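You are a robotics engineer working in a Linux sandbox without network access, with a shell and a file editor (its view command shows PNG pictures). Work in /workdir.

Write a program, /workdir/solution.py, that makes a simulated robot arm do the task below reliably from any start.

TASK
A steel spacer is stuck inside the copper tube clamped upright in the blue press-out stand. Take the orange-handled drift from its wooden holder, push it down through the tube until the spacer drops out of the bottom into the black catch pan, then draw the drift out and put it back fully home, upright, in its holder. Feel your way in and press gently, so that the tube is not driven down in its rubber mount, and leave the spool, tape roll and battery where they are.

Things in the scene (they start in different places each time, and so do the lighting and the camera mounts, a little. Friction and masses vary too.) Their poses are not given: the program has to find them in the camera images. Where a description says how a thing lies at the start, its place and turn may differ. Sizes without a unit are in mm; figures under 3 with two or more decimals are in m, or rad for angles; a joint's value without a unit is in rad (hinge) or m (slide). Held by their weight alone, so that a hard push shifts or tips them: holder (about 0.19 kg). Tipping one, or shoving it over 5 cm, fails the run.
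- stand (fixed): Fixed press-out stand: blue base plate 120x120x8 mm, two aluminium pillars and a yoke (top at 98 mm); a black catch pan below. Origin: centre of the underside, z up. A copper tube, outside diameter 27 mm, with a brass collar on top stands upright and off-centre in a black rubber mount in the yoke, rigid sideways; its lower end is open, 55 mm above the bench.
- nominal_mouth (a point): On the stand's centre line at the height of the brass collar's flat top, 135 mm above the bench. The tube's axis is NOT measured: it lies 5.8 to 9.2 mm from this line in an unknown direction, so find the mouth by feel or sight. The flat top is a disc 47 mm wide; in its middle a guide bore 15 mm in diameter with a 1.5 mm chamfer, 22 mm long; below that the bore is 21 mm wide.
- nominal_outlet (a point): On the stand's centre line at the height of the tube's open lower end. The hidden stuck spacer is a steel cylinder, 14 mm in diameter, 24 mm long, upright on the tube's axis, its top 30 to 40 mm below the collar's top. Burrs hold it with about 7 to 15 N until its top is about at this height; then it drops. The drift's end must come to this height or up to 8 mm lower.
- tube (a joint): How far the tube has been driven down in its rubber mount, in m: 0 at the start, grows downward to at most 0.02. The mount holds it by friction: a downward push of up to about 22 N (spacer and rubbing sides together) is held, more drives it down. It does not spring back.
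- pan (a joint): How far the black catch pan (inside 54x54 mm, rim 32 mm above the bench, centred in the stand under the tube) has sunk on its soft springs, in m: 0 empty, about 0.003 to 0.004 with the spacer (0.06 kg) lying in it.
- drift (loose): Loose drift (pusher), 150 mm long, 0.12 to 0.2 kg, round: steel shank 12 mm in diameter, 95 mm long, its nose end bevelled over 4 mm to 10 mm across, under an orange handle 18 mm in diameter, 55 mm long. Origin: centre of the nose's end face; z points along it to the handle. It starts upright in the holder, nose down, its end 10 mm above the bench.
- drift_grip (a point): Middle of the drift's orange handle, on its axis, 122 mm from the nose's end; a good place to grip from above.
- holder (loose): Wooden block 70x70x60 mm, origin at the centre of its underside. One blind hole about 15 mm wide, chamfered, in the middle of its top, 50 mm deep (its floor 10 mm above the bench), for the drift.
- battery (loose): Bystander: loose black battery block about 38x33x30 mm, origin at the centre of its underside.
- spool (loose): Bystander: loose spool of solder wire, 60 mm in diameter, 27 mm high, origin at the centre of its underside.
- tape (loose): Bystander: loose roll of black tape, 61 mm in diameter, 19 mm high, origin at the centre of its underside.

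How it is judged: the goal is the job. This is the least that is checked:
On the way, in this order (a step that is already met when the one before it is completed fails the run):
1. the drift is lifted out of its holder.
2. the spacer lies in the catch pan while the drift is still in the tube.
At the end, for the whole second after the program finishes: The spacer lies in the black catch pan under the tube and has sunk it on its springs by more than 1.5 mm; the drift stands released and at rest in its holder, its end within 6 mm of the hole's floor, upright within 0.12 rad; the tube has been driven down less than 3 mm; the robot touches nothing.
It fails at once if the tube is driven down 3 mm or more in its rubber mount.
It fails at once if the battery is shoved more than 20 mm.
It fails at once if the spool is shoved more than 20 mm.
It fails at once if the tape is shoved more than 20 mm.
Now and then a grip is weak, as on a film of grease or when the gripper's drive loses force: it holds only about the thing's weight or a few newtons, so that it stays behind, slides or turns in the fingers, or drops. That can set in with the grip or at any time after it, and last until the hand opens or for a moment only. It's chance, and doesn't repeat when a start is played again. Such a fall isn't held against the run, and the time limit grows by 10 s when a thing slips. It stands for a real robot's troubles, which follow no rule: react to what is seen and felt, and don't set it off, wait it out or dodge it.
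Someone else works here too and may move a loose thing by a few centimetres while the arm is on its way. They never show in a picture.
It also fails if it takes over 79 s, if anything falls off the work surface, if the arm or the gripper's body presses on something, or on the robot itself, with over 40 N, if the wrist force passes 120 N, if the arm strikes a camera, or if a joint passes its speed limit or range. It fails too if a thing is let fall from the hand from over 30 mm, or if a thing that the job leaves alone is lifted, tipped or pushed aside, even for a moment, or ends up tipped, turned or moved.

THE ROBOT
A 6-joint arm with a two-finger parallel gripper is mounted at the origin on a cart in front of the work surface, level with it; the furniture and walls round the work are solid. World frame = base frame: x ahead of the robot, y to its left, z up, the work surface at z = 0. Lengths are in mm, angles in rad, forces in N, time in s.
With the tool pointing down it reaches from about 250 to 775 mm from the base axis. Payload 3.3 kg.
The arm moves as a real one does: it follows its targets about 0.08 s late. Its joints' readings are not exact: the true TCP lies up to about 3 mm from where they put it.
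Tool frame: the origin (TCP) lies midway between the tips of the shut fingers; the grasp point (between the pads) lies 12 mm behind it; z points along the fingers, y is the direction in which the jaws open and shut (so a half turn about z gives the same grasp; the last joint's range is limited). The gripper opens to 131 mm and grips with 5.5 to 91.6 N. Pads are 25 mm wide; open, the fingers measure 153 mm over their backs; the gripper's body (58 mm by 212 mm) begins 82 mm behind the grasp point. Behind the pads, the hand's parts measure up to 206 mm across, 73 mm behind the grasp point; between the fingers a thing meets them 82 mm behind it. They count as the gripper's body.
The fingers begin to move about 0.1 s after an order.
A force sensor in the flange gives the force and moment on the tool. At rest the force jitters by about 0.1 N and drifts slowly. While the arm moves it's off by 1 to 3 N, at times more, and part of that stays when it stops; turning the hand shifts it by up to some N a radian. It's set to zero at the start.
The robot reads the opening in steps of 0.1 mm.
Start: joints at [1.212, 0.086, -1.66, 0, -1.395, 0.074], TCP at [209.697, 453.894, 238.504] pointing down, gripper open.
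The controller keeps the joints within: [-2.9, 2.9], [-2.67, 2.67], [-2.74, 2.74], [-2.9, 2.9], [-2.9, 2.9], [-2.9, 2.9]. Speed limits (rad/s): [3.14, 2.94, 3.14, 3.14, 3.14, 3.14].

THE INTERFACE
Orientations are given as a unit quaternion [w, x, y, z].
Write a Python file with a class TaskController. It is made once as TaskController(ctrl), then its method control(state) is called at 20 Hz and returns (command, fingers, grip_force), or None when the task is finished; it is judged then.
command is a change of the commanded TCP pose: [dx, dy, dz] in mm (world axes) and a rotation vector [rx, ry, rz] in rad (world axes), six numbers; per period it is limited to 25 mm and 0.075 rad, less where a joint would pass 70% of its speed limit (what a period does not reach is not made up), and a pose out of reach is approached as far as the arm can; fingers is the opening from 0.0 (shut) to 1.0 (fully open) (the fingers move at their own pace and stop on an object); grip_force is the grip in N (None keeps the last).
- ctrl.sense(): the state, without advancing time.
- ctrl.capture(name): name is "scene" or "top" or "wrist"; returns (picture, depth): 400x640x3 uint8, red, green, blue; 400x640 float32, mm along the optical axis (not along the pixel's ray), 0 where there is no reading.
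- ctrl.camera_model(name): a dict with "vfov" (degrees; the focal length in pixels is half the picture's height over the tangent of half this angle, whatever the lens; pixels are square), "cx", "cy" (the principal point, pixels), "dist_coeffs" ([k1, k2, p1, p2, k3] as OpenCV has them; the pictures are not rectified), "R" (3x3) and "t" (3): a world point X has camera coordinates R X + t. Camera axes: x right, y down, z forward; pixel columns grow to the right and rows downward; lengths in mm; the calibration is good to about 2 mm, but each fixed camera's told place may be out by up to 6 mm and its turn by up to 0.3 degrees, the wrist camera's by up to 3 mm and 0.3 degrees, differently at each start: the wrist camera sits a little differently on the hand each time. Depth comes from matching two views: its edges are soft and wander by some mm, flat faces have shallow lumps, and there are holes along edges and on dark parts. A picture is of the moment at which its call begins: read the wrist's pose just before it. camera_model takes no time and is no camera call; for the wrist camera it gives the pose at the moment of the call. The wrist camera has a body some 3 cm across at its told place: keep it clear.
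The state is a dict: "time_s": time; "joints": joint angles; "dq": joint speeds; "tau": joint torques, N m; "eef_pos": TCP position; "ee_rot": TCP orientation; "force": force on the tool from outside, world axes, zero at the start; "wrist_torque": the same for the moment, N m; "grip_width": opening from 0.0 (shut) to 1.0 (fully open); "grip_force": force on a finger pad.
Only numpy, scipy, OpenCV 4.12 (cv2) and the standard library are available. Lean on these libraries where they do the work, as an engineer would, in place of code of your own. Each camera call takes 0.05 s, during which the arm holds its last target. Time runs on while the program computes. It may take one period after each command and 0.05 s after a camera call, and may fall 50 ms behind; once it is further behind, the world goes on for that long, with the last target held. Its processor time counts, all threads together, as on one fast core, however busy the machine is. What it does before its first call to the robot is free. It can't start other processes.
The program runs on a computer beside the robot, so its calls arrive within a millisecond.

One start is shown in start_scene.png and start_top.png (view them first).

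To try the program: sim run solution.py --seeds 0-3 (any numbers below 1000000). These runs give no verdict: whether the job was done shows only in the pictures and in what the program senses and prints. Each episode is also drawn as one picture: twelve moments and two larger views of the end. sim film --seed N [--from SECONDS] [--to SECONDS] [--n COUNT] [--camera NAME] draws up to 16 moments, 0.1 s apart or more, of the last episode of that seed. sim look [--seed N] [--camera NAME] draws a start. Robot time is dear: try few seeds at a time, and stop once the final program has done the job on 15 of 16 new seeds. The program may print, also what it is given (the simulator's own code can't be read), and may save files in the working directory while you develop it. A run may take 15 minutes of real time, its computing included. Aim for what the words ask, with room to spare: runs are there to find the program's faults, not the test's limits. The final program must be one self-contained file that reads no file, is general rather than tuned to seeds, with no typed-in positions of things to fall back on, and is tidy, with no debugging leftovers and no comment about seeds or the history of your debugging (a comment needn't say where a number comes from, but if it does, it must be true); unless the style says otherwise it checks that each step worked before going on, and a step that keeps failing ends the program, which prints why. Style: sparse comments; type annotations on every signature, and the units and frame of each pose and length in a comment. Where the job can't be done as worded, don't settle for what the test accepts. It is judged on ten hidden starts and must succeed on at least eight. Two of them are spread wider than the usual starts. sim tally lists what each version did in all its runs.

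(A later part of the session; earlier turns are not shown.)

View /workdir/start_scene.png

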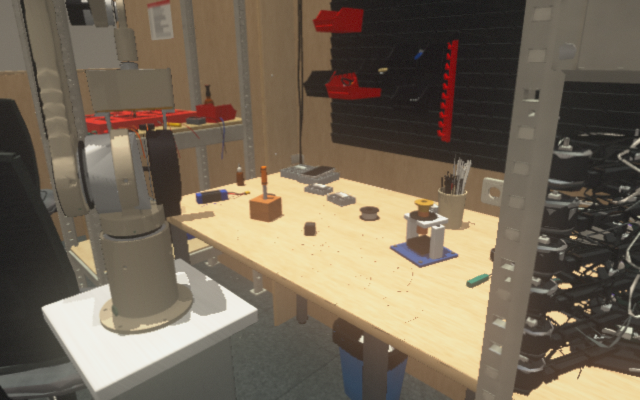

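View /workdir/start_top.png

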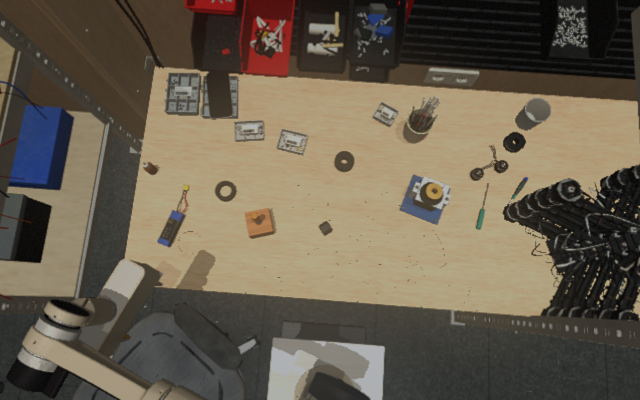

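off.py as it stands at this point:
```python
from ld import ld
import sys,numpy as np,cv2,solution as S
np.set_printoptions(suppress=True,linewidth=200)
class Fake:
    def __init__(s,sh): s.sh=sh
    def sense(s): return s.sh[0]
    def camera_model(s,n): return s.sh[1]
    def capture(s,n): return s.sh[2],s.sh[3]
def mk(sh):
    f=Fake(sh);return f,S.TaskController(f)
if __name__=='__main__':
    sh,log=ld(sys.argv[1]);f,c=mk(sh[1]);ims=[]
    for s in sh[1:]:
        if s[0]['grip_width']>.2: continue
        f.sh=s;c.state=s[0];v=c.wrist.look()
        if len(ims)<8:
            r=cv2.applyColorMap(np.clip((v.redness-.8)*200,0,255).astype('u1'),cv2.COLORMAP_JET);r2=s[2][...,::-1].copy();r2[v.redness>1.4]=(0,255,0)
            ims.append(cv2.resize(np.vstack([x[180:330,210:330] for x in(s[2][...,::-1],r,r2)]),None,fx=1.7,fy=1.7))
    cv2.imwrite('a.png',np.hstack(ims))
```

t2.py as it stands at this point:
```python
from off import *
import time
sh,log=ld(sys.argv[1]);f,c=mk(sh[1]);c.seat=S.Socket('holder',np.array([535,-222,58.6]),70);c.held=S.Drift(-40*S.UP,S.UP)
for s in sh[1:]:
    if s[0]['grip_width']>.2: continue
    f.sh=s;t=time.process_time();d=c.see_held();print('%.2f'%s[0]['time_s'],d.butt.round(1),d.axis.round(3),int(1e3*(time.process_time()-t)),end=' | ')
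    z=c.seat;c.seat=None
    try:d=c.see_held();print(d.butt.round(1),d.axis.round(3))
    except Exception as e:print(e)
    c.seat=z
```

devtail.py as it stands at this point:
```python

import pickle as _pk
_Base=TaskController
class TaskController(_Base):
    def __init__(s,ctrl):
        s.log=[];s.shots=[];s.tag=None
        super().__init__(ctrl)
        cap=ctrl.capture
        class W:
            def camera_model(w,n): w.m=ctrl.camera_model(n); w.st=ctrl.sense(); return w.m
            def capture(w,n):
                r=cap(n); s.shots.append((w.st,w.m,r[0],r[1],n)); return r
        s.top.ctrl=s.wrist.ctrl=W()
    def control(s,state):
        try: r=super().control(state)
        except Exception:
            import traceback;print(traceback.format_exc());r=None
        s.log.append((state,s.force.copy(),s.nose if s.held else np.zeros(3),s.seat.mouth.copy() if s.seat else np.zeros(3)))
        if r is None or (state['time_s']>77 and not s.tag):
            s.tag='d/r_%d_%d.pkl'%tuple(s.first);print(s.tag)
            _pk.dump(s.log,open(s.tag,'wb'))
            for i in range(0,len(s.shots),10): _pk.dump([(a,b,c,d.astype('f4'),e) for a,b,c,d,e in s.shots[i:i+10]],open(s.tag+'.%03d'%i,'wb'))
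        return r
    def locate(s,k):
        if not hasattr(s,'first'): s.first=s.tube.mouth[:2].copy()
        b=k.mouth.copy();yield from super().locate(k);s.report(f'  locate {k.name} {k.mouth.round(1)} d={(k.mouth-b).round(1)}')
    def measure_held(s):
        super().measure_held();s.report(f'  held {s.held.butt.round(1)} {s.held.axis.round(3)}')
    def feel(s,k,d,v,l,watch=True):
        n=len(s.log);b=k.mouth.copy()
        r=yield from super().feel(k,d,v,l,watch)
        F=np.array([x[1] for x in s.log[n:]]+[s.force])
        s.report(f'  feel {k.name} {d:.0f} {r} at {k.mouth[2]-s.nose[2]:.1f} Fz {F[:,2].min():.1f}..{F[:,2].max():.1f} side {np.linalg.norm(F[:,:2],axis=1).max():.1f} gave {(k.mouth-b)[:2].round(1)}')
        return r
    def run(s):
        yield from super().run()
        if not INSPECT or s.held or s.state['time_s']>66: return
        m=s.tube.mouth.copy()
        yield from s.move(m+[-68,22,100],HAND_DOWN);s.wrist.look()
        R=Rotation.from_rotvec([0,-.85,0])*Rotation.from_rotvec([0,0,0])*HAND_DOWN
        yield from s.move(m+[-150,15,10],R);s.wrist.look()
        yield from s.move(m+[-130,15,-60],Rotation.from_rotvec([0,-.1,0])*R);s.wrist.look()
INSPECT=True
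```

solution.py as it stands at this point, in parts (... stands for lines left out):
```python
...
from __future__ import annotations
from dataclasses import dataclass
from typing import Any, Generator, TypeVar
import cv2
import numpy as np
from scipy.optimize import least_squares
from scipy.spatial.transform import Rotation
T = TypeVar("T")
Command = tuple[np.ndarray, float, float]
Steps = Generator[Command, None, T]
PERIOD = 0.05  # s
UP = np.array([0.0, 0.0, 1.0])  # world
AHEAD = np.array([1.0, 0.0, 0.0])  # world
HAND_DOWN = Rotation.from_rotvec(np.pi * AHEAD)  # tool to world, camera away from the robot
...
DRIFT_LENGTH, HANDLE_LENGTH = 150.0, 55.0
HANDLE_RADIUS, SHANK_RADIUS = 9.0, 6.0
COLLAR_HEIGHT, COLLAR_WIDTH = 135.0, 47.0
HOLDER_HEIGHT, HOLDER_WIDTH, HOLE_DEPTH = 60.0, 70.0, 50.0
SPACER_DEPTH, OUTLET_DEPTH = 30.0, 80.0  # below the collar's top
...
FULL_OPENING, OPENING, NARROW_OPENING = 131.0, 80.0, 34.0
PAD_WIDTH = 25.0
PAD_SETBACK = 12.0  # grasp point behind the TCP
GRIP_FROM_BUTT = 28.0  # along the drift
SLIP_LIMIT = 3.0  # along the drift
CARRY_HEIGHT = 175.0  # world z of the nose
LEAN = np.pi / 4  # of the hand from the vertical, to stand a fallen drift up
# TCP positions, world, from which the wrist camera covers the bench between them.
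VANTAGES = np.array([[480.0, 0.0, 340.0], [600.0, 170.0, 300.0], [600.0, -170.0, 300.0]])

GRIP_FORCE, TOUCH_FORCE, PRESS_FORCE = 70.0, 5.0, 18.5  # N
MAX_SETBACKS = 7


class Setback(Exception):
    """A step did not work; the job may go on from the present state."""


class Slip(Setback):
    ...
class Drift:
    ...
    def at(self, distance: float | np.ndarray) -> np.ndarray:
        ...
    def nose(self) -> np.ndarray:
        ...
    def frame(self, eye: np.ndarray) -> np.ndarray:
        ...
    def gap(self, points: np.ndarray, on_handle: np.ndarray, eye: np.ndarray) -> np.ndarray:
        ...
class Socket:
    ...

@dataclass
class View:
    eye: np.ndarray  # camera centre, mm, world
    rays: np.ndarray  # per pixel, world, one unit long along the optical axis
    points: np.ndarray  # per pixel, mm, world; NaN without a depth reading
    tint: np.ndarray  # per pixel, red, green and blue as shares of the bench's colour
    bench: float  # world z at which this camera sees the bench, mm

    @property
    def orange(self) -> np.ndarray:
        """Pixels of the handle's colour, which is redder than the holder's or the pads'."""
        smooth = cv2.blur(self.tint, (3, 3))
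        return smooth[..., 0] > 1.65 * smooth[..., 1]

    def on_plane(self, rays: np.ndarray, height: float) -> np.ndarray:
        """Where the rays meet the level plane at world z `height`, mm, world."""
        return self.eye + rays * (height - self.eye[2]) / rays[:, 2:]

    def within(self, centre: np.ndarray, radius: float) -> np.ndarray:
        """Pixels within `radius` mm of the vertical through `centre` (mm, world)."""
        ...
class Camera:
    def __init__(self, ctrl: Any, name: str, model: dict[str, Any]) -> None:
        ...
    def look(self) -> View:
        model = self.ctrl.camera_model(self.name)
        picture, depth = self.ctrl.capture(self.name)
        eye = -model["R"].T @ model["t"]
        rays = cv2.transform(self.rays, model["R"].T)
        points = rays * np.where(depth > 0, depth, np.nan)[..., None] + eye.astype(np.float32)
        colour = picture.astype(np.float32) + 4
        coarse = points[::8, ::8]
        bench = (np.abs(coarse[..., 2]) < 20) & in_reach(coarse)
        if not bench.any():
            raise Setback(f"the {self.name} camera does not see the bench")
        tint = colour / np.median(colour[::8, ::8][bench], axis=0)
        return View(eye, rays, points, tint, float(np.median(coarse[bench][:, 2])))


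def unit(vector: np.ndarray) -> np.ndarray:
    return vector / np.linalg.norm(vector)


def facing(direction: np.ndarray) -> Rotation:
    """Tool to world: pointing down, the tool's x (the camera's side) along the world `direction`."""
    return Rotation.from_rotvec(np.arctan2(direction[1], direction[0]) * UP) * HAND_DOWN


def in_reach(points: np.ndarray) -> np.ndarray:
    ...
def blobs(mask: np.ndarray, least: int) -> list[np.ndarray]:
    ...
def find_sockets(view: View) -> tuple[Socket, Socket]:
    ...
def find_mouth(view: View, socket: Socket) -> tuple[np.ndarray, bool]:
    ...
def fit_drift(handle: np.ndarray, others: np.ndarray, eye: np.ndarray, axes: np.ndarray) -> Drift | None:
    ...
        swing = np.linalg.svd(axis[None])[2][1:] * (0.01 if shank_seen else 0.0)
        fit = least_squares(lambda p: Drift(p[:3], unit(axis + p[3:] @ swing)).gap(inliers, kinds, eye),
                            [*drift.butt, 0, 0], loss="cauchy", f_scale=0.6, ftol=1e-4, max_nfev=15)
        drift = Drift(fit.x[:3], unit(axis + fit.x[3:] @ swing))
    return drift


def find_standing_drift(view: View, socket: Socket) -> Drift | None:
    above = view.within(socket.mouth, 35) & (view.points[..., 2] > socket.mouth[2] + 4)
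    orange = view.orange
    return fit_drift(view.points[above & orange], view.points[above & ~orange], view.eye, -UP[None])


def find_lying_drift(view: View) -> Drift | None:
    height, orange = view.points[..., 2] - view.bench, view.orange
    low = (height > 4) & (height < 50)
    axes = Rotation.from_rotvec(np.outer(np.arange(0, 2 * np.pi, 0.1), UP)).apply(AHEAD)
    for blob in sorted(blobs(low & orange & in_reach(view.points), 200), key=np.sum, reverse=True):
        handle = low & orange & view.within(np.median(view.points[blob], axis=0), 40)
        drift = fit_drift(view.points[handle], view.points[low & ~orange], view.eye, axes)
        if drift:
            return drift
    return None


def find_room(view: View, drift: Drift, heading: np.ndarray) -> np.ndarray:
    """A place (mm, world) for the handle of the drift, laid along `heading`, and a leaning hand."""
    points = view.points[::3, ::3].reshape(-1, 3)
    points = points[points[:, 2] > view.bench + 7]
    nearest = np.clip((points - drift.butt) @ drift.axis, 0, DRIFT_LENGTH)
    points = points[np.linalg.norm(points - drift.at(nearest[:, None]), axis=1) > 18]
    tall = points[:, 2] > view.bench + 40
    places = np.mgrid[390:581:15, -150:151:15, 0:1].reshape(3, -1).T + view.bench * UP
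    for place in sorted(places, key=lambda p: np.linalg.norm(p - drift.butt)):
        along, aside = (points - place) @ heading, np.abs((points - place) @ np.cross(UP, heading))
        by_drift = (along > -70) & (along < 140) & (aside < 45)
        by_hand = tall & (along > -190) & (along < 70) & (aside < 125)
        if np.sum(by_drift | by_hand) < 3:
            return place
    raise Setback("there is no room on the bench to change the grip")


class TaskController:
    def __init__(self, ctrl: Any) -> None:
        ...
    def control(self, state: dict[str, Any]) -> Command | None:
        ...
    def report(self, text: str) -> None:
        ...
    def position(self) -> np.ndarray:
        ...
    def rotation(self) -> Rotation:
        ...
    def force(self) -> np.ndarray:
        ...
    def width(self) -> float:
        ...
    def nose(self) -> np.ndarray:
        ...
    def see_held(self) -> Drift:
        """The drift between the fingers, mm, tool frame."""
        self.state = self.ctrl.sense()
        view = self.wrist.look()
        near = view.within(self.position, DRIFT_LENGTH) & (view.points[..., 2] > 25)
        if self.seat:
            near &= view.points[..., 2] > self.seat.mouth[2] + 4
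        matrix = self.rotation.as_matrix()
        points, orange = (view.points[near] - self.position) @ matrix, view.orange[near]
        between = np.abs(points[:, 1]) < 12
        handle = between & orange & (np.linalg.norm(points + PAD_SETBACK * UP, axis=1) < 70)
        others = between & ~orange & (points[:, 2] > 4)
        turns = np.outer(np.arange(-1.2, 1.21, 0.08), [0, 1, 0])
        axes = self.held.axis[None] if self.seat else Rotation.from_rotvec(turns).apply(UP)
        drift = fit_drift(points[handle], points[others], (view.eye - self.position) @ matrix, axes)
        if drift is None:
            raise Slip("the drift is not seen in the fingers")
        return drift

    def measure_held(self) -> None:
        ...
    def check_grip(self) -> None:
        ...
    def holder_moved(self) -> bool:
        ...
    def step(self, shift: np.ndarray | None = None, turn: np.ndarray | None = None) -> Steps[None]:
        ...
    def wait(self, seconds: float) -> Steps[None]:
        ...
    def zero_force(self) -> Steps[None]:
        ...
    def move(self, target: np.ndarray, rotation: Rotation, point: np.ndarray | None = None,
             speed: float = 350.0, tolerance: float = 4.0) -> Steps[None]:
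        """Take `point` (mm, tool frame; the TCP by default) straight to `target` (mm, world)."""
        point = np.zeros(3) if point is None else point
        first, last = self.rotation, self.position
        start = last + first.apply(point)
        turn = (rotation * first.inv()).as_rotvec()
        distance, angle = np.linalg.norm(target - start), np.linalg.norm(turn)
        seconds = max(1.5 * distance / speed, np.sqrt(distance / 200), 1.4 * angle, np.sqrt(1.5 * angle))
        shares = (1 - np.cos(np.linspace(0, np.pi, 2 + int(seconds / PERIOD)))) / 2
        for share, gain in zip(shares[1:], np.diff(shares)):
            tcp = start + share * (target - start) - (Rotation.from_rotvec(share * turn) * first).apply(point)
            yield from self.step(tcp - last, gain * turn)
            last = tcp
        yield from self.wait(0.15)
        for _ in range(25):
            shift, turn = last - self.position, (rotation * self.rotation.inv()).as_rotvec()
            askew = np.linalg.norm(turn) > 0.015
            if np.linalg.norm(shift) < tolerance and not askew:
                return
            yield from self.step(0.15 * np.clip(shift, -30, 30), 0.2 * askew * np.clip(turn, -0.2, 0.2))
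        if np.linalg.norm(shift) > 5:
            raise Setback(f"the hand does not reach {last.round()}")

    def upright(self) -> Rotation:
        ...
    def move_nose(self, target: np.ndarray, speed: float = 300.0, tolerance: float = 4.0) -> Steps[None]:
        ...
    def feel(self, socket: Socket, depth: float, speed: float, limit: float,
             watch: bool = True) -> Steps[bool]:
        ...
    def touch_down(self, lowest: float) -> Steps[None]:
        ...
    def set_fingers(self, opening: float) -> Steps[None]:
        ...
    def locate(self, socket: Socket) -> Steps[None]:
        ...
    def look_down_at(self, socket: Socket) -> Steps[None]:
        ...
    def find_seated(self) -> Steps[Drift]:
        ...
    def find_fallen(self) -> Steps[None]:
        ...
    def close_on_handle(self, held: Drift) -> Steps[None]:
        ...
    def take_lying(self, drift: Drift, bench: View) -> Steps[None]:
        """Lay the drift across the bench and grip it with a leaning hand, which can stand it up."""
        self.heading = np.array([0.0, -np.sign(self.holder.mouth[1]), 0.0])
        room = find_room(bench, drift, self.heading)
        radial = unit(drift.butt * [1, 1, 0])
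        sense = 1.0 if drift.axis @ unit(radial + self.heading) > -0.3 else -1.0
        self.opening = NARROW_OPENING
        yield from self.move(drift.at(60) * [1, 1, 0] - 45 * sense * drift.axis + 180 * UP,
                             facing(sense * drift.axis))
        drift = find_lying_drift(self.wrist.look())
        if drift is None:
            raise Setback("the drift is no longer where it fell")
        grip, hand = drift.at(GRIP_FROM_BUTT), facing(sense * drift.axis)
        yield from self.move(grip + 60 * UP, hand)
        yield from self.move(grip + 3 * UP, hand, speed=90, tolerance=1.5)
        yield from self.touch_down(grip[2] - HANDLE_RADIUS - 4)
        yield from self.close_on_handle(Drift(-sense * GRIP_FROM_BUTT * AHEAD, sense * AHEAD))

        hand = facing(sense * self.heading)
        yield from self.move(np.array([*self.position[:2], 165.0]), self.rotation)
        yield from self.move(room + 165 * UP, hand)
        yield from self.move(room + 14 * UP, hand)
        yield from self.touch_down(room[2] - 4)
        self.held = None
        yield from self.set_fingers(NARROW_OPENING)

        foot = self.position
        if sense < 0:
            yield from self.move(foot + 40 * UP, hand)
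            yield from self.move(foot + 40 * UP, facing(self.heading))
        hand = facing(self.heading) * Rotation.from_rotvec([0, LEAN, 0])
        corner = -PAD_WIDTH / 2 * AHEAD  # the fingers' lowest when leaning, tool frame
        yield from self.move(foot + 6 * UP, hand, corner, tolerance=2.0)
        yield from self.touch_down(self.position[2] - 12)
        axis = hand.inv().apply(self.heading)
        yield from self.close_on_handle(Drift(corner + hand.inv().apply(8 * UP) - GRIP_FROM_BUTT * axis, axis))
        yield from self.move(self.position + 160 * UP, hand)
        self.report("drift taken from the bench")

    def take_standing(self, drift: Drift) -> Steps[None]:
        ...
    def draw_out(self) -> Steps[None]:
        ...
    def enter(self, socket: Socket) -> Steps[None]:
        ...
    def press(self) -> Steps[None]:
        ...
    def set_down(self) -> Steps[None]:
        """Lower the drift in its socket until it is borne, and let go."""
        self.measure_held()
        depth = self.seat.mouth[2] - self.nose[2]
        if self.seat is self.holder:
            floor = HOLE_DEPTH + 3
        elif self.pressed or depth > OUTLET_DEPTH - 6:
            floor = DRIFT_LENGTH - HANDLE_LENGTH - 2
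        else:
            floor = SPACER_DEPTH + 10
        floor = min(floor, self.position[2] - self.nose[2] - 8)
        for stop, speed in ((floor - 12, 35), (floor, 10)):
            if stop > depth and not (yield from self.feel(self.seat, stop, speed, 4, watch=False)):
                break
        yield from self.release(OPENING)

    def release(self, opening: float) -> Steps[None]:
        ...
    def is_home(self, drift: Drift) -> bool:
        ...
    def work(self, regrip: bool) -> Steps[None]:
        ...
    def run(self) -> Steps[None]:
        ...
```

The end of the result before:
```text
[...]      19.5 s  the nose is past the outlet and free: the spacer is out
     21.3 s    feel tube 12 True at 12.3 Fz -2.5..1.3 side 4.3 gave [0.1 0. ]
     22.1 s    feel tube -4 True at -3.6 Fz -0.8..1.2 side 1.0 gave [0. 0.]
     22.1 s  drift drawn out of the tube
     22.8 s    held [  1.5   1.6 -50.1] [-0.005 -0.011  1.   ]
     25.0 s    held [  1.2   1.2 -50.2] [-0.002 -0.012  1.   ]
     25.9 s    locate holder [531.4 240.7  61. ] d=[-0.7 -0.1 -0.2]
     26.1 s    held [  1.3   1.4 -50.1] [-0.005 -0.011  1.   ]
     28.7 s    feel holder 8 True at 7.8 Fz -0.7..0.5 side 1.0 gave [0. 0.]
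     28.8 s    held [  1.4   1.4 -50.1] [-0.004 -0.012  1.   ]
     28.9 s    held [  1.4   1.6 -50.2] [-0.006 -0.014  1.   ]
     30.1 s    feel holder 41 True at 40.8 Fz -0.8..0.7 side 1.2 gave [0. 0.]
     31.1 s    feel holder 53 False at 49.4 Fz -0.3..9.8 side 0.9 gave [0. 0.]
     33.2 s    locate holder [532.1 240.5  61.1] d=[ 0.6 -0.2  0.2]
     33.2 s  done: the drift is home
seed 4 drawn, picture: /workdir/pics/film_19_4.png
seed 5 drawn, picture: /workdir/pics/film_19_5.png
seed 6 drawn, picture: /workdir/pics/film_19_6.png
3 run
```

```bash
cd /workdir; cat > t3.py <<'E'
from off import *
sh,_=ld('d/r_633_-101.pkl');f,c=mk(sh[1]);v=c.wrist.look();s=sh[1]
red=v.tint[...,0]/v.tint[...,1]
r=cv2.applyColorMap(np.clip((red-.8)*200,0,255).astype('u1'),cv2.COLORMAP_JET)
z=v.points[...,2]
for n,k in(('butt',abs(z-157)<2),('side',(z>115)&(z<148)),('holder',abs(z-58)<3),('bench',abs(z)<5)):
    k&=v.within(np.array([600,147]),80 if n=='bench' else 30);print(n,np.median(s[2][k],0),np.percentile(red[k],[10,50,90]))
sh,_=ld('d/r_499_221.pkl')
cv2.imwrite('a.png',np.vstack([np.hstack([s[2][...,::-1],r]),np.hstack([sh[-3][2][...,::-1],sh[-1][2][...,::-1]])]))
E
python3 t3.py
```

View /workdir/a.png

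View /workdir/pics/film_19_6.png

```text
butt [197. 119.  58.] [1.45828533 1.53706825 1.61113207]
side [86. 48. 27.] [1.44122045 1.62795126 1.69683402]
holder [183. 120.  76.] [1.37953794 1.41089118 1.42911959]
bench [198. 167. 128.] [0.97384733 1.10817111 1.12757957]
```

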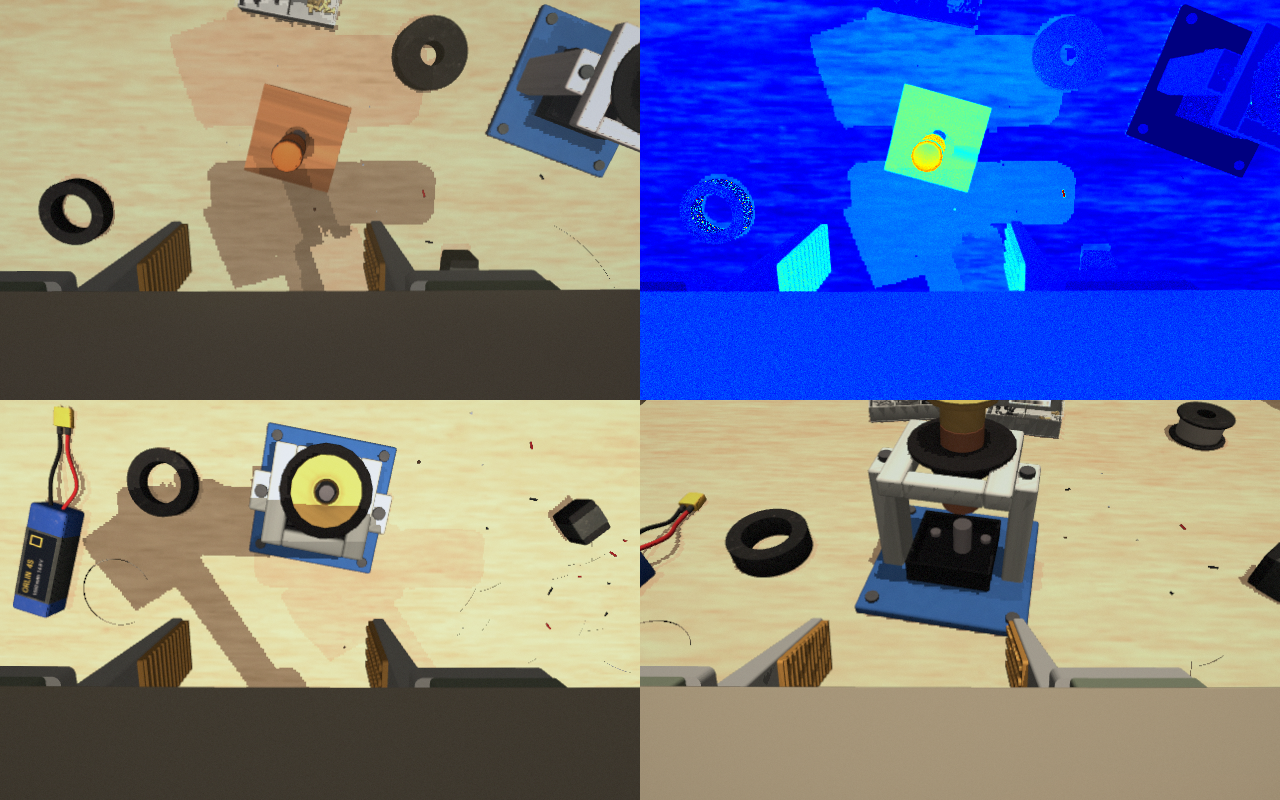

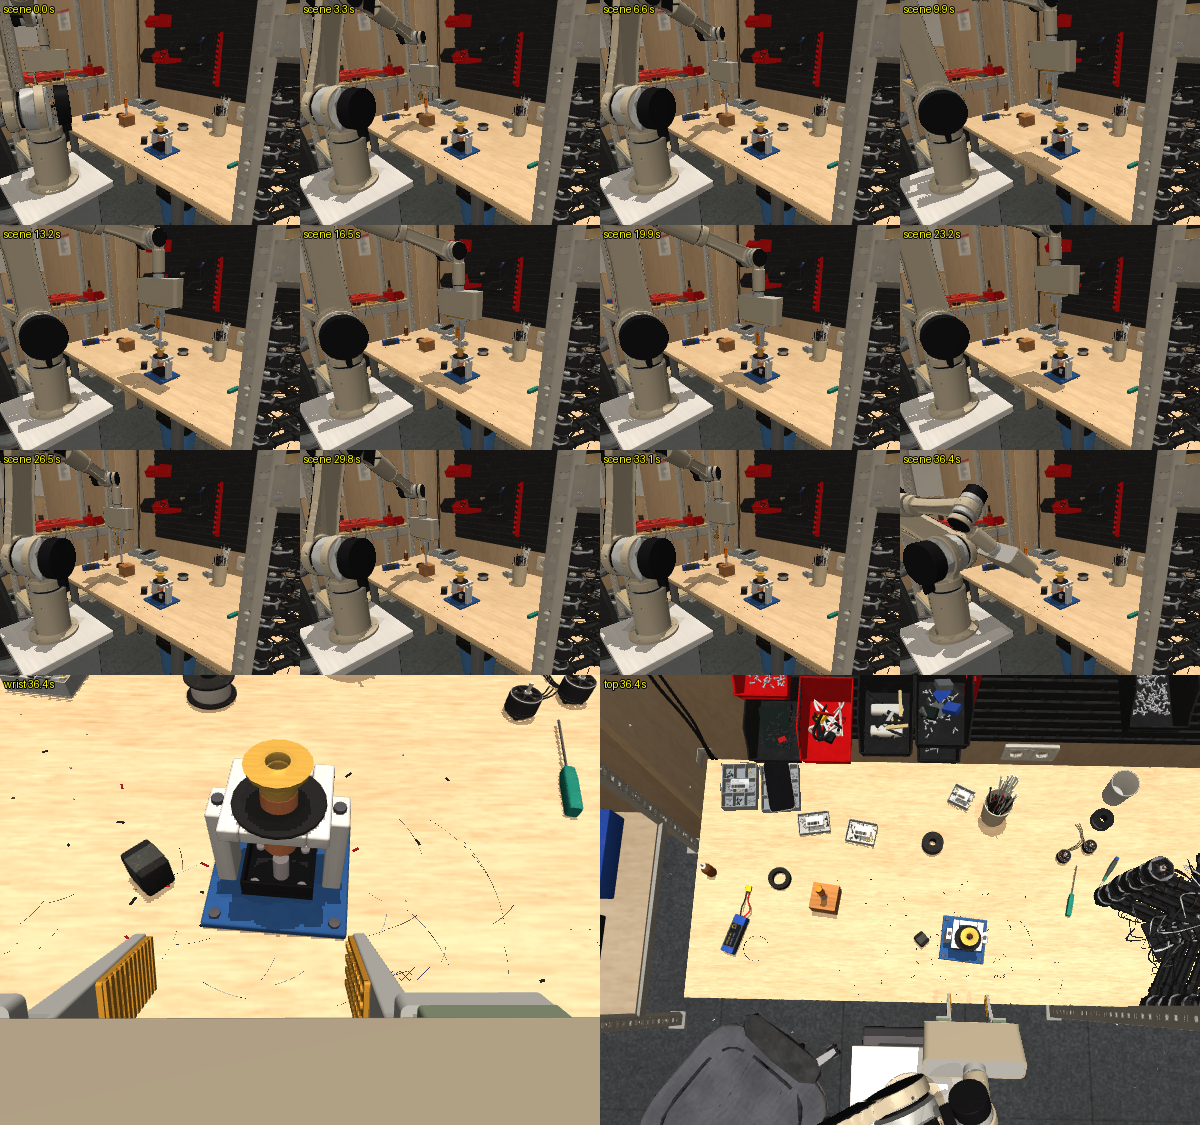

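```bash
cd /workdir; python3 - <<'E'
s=open('solution.py').read()
def rep(a,b,n=1):
    global s
    assert s.count(a)==n,a
    s=s.replace(a,b)
def cut(a,b,new):
    global s
    i=s.index(a);j=s.index(b,i) if b else len(s)
    s=s[:i]+new+s[j:]
cut('    def orange(','    def on_plane','''    def redness(self) -> np.ndarray:
        """About 1 on bench and steel; higher on the pads, then the holder, then the handle."""
        smooth = cv2.blur(self.tint, (3, 3))
        return smooth[..., 0] / smooth[..., 1]

''')
rep("MAX_SETBACKS = 7","REDDISH = 1.25  # View.redness\nMAX_SETBACKS = 7")
cut('def find_standing_drift','def find_room','''def find_standing_drift(view: View, socket: Socket) -> Drift | None:
    height = view.points[..., 2] - socket.mouth[2]
    above = view.within(socket.mouth, 32) & (height > 6) & (height < 140)
    orange = view.redness > REDDISH
    return fit_drift(view.points[above & orange], view.points[above & ~orange], view.eye, -UP[None])


def find_lying_drift(view: View) -> Drift | None:
    height, redness = view.points[..., 2] - view.bench, view.redness
    raised = (height > 4) & (height < 70) & in_reach(view.points)
    others = view.points[raised & (height < 40) & (redness < REDDISH)]
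    axes = Rotation.from_rotvec(np.outer(np.arange(0, 2 * np.pi, 0.1), UP)).apply(AHEAD)
    for threshold in (1.35, 1.5, 1.65):
        for blob in sorted(blobs(raised & (redness > threshold), 200), key=np.sum, reverse=True):
            if 12 < np.percentile(height[blob], 90) < 45:
                handle = raised & (redness > threshold) & view.within(np.median(view.points[blob], axis=0), 40)
                drift = fit_drift(view.points[handle & (height < 45)], others, view.eye, axes)
                if drift:
                    return drift
    return None


''')
cut('        points, orange = (view','        turns = ','''        points, redness = (view.points[near] - self.position) @ matrix, view.redness[near]
        between = np.abs(points[:, 1]) < 12
        handle = between & (redness > REDDISH) & (np.linalg.norm(points + PAD_SETBACK * UP, axis=1) < 70)
        if handle.any():  # leave out the pads
            reddest = redness > 1 + 0.7 * (np.percentile(redness[handle], 90) - 1)
            handle &= reddest | (np.abs(points[:, 1] - np.median(points[handle & reddest, 1])) < 5)
        others = between & (redness < REDDISH) & (points[:, 2] > 4)
''')
rep("for stop, speed in ((floor - 12, 35), (floor, 10)):","for stop, speed in ((floor - 8, 35), (floor, 7)):")
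open('solution.py','w').write(s)
t=open('devtail.py').read()
t=t[:t.index('    def run(s):')]
t+='''    def step(s,shift=None,turn=None):
        if FAULT and not hasattr(s,'hit') and s.held and FAULT(s):
            s.hit=s.state['time_s'];s.report(f'  INJECT at {s.nose.round()}')
        g=super().step(shift,turn);c=next(g)
        if hasattr(s,'hit') and s.state['time_s']<s.hit+.35: c=(c[0],.19,c[2])
        yield c
        next(g,None)
    def close_on_handle(s,h):
        s.report(f'  closing at {s.position.round(1)} expect {h.butt.round(1)} {h.axis.round(2)}')
        yield from super().close_on_handle(h)
FAULT=None
'''
open('devtail.py','w').write(t)
E
cat > t4.py <<'E'
from off import *
sh,_=ld('d/r_633_-101.pkl');f,c=mk(sh[1])
for s in sh[1:8]:
    f.sh=s;print(S.find_standing_drift(c.wrist.look(),S.Socket('holder',np.array([600,147,57.4]),70)),S.find_lying_drift(c.wrist.look()))
E
python3 t4.py; OMP_NUM_THREADS=1 python3 t2.py d/r_499_221.pkl | awk 'NR%6==0'
(cat solution.py devtail.py; echo 'FAULT=lambda s: not s.seat and abs(s.nose[1]-(s.holder.mouth[1]+s.tube.mouth[1])/2)<40') > dev.py; sim run dev.py --seeds 4
```

```text
Drift(butt=array([600.15918075, 146.15741287, 157.13216129]), axis=array([ 0.,  0., -1.])) None
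Drift(butt=array([600.04376314, 146.00221526, 157.07714314]), axis=array([ 0.,  0., -1.])) None
Drift(butt=array([599.24407028, 146.30579738, 157.06085222]), axis=array([ 0.,  0., -1.])) None
Drift(butt=array([599.63012096, 146.16982487, 157.19798869]), axis=array([ 0.,  0., -1.])) None
Drift(butt=array([602.74310206, 146.71723322, 157.74964385]), axis=array([-0.00073162,  0.04009142, -0.99919575])) None
Drift(butt=array([599.49499886, 146.13996215, 157.16276944]), axis=array([ 0.01561743,  0.00133341, -0.99987715])) None
Drift(butt=array([599.83187147, 146.94495677, 157.06411315]), axis=array([ 0.01876152, -0.01602662, -0.99969553])) None
7.48 [  1.3   1.8 -39.9] [-0.012 -0.017  1.   ] 30 | [  1.3   1.9 -39.9] [-0.014 -0.018  1.   ]
11.63 [  1.    1.8 -40. ] [-0.009 -0.022  1.   ] 27 | [  1.    1.8 -40. ] [-0.009 -0.022  1.   ]
12.23 [  1.    1.8 -39.8] [-0.013 -0.014  1.   ] 27 | [  1.    1.8 -39.8] [-0.013 -0.014  1.   ]
15.48 [  0.7   1.3 -39.9] [-0.008 -0.007  1.   ] 31 | [  0.7   1.3 -39.9] [-0.008 -0.007  1.   ]
18.18 [  0.5   0.8 -40. ] [-0.001  0.003  1.   ] 29 | [  0.5   0.8 -40. ] [-0.001  0.003  1.   ]
21.33 [ 15.3  -2.8 -29.3] [0.02  0.061 0.998] 37 | [ -1.8  -0.8 -38.6] [0.243 0.027 0.97 ]
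23.58 [  0.8   1.6 -39.9] [-0.009 -0.017  1.   ] 32 | [  0.8   1.6 -39.9] [-0.009 -0.017  1.   ]
26.93 [  0.6   1.3 -39.9] [-0.002 -0.014  1.   ] 28 | [  0.6   1.3 -39.9] [-0.002 -0.014  1.   ]
28.03 [  0.8   1.3 -39.8] [-0.008 -0.009  1.   ] 28 | [  0.8   1.3 -39.8] [-0.008 -0.009  1.   ]
30.88 [  0.6   1.3 -40.1] [-0.005 -0.012  1.   ] 26 | [  0.6   1.3 -40.1] [-0.005 -0.012  1.   ]
seed 4: ran (14.23 s, 0.53 s of it while the program computed)
  peaks (forces smoothed over 0.04 s; joint_speed as a share of its limit): {'wrist_N': 3.23, 'joint_speed': 0.24}
  printed:
      2.3 s    locate holder [599.7 146.8  57.3] d=[ 8.3  1.9 -2.7]
      4.2 s    closing at [599.8 146.7 117.4] expect [ -0.  -0. -40.] [0. 0. 1.]
      4.9 s    held [  1.    0.6 -40.2] [-0.   -0.01  1.  ]
      6.7 s    feel holder 12 True at 12.0 Fz -1.1..0.3 side 1.3 gave [0. 0.]
      7.2 s    feel holder -4 True at -4.0 Fz -0.9..0.2 side 1.0 gave [0. 0.]
      7.2 s  drift drawn out of the holder
      8.3 s    held [  1.    0.3 -40.1] [-0.006 -0.006  1.   ]
      8.9 s    INJECT at [591.  53. 174.]
      9.5 s  the drift left the fingers
     10.8 s  there is no room on the bench to change the grip
     11.2 s  there is no room on the bench to change the grip
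     11.6 s  there is no room on the bench to change the grip
     12.0 s  there is no room on the bench to change the grip
     12.4 s  there is no room on the bench to change the grip
     12.8 s  there is no room on the bench to change the grip
     12.8 s  giving up: the steps above keep failing
    d/r_633_-101.pkl
seed 4 drawn, picture: /workdir/pics/film_20_4.png
1 run
```

```bash
cd /workdir; cat > t5.py <<'E'
from off import *
sh,_=ld(sys.argv[1]);s=[x for x in sh if x[0]['time_s']>float(sys.argv[2])][0];f,c=mk(s);v=c.wrist.look()
print(S.find_lying_drift(v))
h=cv2.applyColorMap(np.clip(np.nan_to_num(v.points[...,2]-v.bench+5)*5,0,255).astype('u1'),cv2.COLORMAP_JET)
cv2.imwrite('a.png',np.hstack([s[2][...,::-1],h]))
E
python3 t5.py d/r_633_-101.pkl 10
```

View /workdir/a.png

```text
Drift(butt=array([ 500.95982707, -228.42781752,    5.1132732 ]), axis=array([-0.94369603,  0.33019211, -0.02027234]))
```

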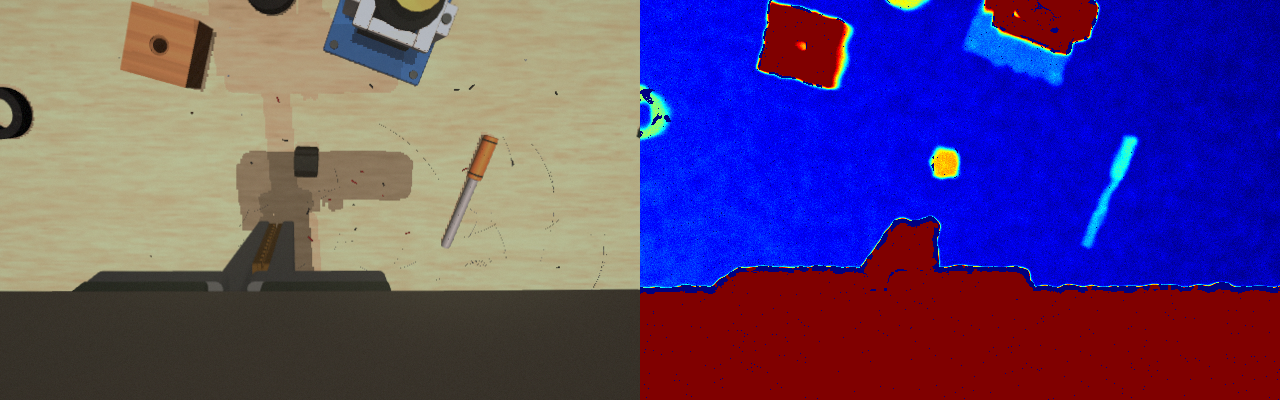

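```bash
cd /workdir; python3 - <<'E'
s=open('solution.py').read()
def rep(a,b,n=1):
    global s
    assert s.count(a)==n,a
    s=s.replace(a,b)
def cut(a,b,new):
    global s
    i=s.index(a);j=s.index(b,i) if b else len(s)
    s=s[:i]+new+s[j:]
rep('''    bench: float  # world z at which this camera sees the bench, mm
''','''    bench: np.ndarray  # points on the bench, mm, world

    @property
    def height(self) -> np.ndarray:
        """Per pixel, mm above the plane in which this camera sees the bench."""
        x, y, z = self.bench[np.abs(self.bench[:, 2] - np.median(self.bench[:, 2])) < 6].T
        a, b, c = np.linalg.lstsq(np.column_stack([x, y, np.ones_like(x)]), z, rcond=None)[0]
        return self.points[..., 2] - a * self.points[..., 0] - b * self.points[..., 1] - c
''')
rep("float(np.median(coarse[bench][:, 2])))","coarse[bench])")
rep("view.points[..., 2] - view.bench","view.height",2)
rep("if not bench.any():","if bench.sum() < 30:")
cut("    points = view.points[::3, ::3]","    for place in","""    height = view.height
    hand = cv2.dilate((height > 200).astype(np.uint8), np.ones((21, 21), np.uint8)) > 0
    points = view.points[::3, ::3][((height > 7) & ~hand)[::3, ::3]]
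    nearest = np.clip((points - drift.butt) @ drift.axis, 0, DRIFT_LENGTH)
    points = points[np.linalg.norm(points - drift.at(nearest[:, None]), axis=1) > 18]
    tall = points[:, 2] > 40
    places = np.mgrid[400:581:15, -150:151:15, 0:1].reshape(3, -1).T.astype(float)
""")
rep("VANTAGES = np.array([[480.0, 0.0, 340.0], [600.0, 170.0, 300.0], [600.0, -170.0, 300.0]])","VANTAGES = np.array([[500.0, 0, 340], [600, 170, 300], [600, -170, 300], [400, -170, 300], [400, 170, 300]])")
rep("room + 14 * UP","room + 15 * UP")
rep("room[2] - 4)","room[2] - 5)")
open('solution.py','w').write(s)
E
(cat solution.py devtail.py; echo 'FAULT=lambda s: not s.seat and abs(s.nose[1]-(s.holder.mouth[1]+s.tube.mouth[1])/2)<40') > dev.py; rm d/r_*; sim run dev.py --seeds 4
```

```text
seed 4: stopped at 28.22 s: the force at the wrist passed 120 N (28.22 s, 0.08 s of it while the program computed)
  peaks (forces smoothed over 0.04 s; joint_speed as a share of its limit): {'wrist_N': 124.4, 'joint_speed': 0.35}
  printed:
      2.3 s    locate holder [599.7 146.7  57.3] d=[ 8.4  1.9 -2.7]
      4.2 s    closing at [599.8 146.6 117.5] expect [ -0.  -0. -40.] [0. 0. 1.]
      4.9 s    held [  1.    0.5 -40.1] [ 0.    -0.008  1.   ]
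      6.8 s    feel holder 12 True at 12.0 Fz -1.4..0.3 side 1.3 gave [0. 0.]
      7.3 s    feel holder -4 True at -4.0 Fz -1.2..0.5 side 0.8 gave [0. 0.]
      7.3 s  drift drawn out of the holder
      8.4 s    held [  1.2   0.4 -40.1] [-0.009 -0.003  1.   ]
      9.0 s    INJECT at [591.  52. 174.]
      9.6 s  the drift left the fingers
     16.4 s    closing at [ 5.382e+02 -1.934e+02 -2.000e-01] expect [28.  0.  0.] [-1. -0. -0.]
seed 4 drawn, picture: /workdir/pics/film_21_4.png
1 run
```

```bash
cd /workdir; sim film --seed 4 --from 16 --to 28.2 --n 12
```

View /workdir/pics/film_21_4.png

```text
picture: /workdir/pics/part_2_4.png
```

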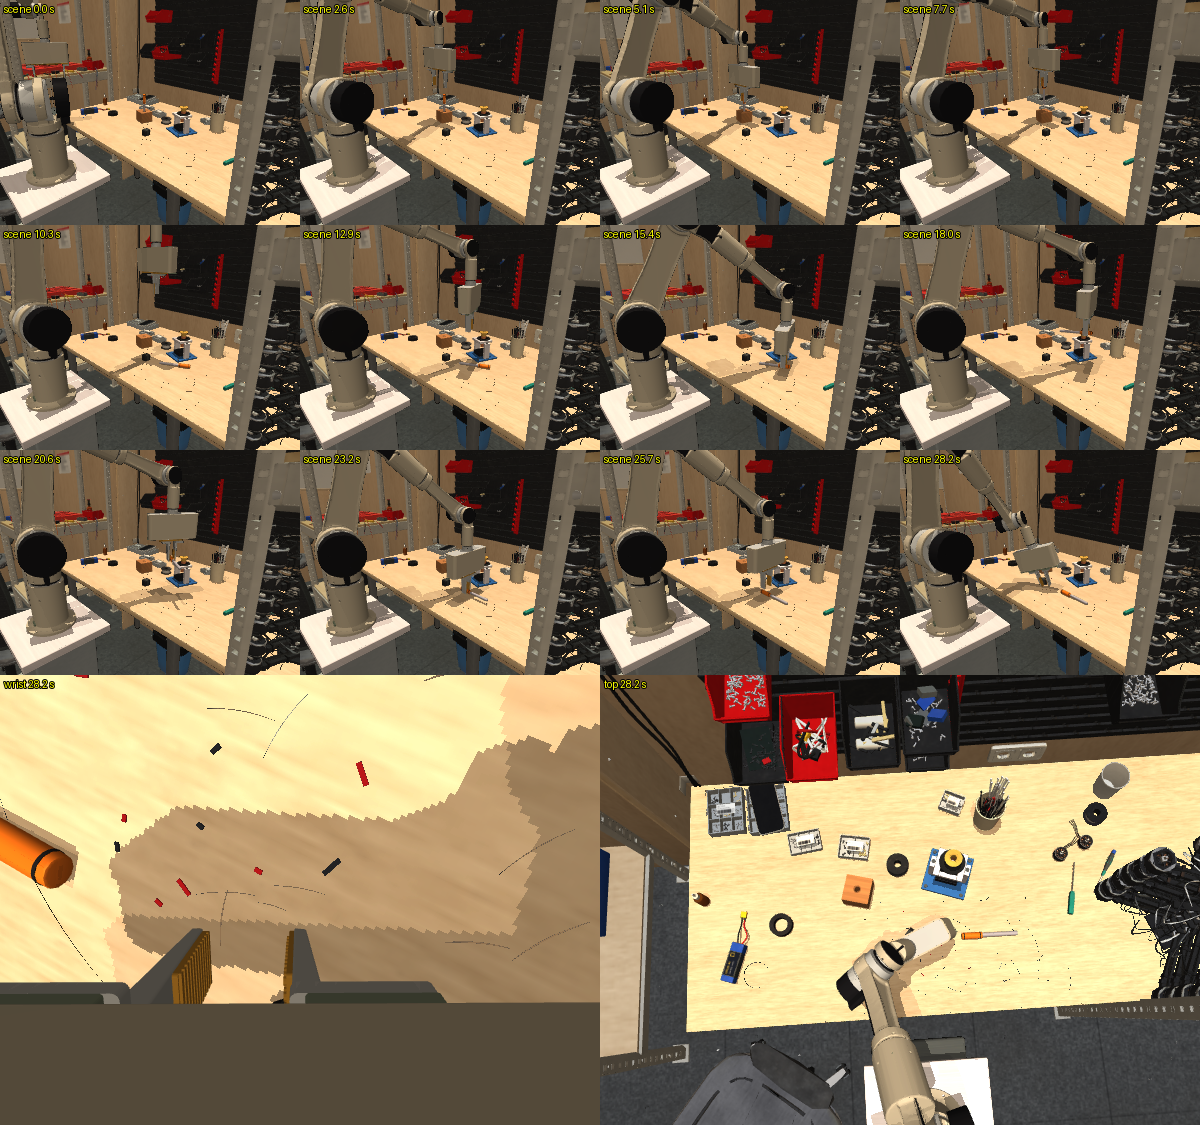

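```bash
cd /workdir; python3 - <<'E'
s=open('solution.py').read()
def rep(a,b,n=1):
    global s
    assert s.count(a)==n,a
    s=s.replace(a,b)
rep('''        distance, angle = np.linalg.norm(target - start), np.linalg.norm(turn)
        seconds = max(1.5 * distance / speed, np.sqrt(distance / 200), 1.4 * angle, np.sqrt(1.5 * angle))
''','''        if abs(self.state["joints"][5] + bearing(target) - bearing(start) - turn[2]) > np.pi:
            turn -= 2 * np.pi * unit(turn)  # the long way round, within the last joint's range
        distance, tilt = np.linalg.norm(target - start), np.linalg.norm(turn[:2])
        seconds = max(1.5 * distance / speed, np.sqrt(distance / 200), np.sqrt(2.5 * tilt),
                      0.9 * abs(turn[2]) + 0.1)
''')
rep('''            last = tcp
''','''            if np.linalg.norm(self.state["force"]) > BUMP_FORCE:
                yield from self.step(4 * (last - tcp), -4 * gain * turn)
                yield from self.wait(0.3)
                raise Setback("the hand bumped into something")
            last = tcp
''')
rep("GRIP_FORCE, TOUCH_FORCE, PRESS_FORCE = 70.0, 5.0, 18.5","GRIP_FORCE, TOUCH_FORCE, PRESS_FORCE, BUMP_FORCE = 70.0, 5.0, 18.5, 25.0")
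rep('''def facing(''','''def bearing(vector: np.ndarray) -> float:
    """Angle about the world's z from its x."""
    return float(np.arctan2(vector[1], vector[0]))


def facing(''')
rep("np.arctan2(direction[1], direction[0]) * UP","bearing(direction) * UP")
rep('''        radial = unit(drift.butt * [1, 1, 0])
        sense = 1.0 if drift.axis @ unit(radial + self.heading) > -0.3 else -1.0
''','''        # The last joint cannot turn the camera's side of the hand towards the robot's base.
        sense = 1.0 if np.cos(bearing(drift.axis) - bearing(drift.butt)) > -0.85 else -1.0
''')
open('solution.py','w').write(s)
E
(cat solution.py devtail.py; echo 'FAULT=lambda s: not s.seat and abs(s.nose[1]-(s.holder.mouth[1]+s.tube.mouth[1])/2)<40') > dev.py; sim run dev.py --seeds 4
```

```text
seed 4: stopped at 16.53 s: the force at the wrist passed 120 N (16.53 s, 0.23 s of it while the program computed)
  peaks (forces smoothed over 0.04 s; joint_speed as a share of its limit): {'wrist_N': 120.91, 'joint_speed': 0.31}
  printed:
      2.4 s    locate holder [599.9 146.6  57.4] d=[ 9.2 -0.4 -2.6]
      4.3 s    closing at [599.8 146.5 117.5] expect [ -0.  -0. -40.] [0. 0. 1.]
      5.0 s    held [  0.9   0.6 -40. ] [ 0.    -0.007  1.   ]
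      6.5 s    feel holder 12 True at 12.1 Fz -1.7..0.1 side 0.9 gave [0. 0.]
      7.1 s    feel holder -4 True at -3.9 Fz -1.6..0.7 side 1.0 gave [0. 0.]
      7.1 s  drift drawn out of the holder
      8.1 s    held [  1.1   0.6 -40. ] [-0.007 -0.011  1.   ]
      8.8 s    INJECT at [592.  53. 174.]
      9.4 s  the drift left the fingers
     15.2 s    closing at [389.4 -75.   -0.6] expect [-28.  -0.  -0.] [1. 0. 0.]
     16.0 s  the hand bumped into something
     16.4 s  the hand bumped into something
seed 4 drawn, picture: /workdir/pics/film_22_4.png
1 run
```

```bash
cd /workdir; sim film --seed 4 --from 13.5 --to 16.5 --n 12 --camera wrist
```

View /workdir/pics/part_3_4.png

```text
picture: /workdir/pics/part_3_4.png
```

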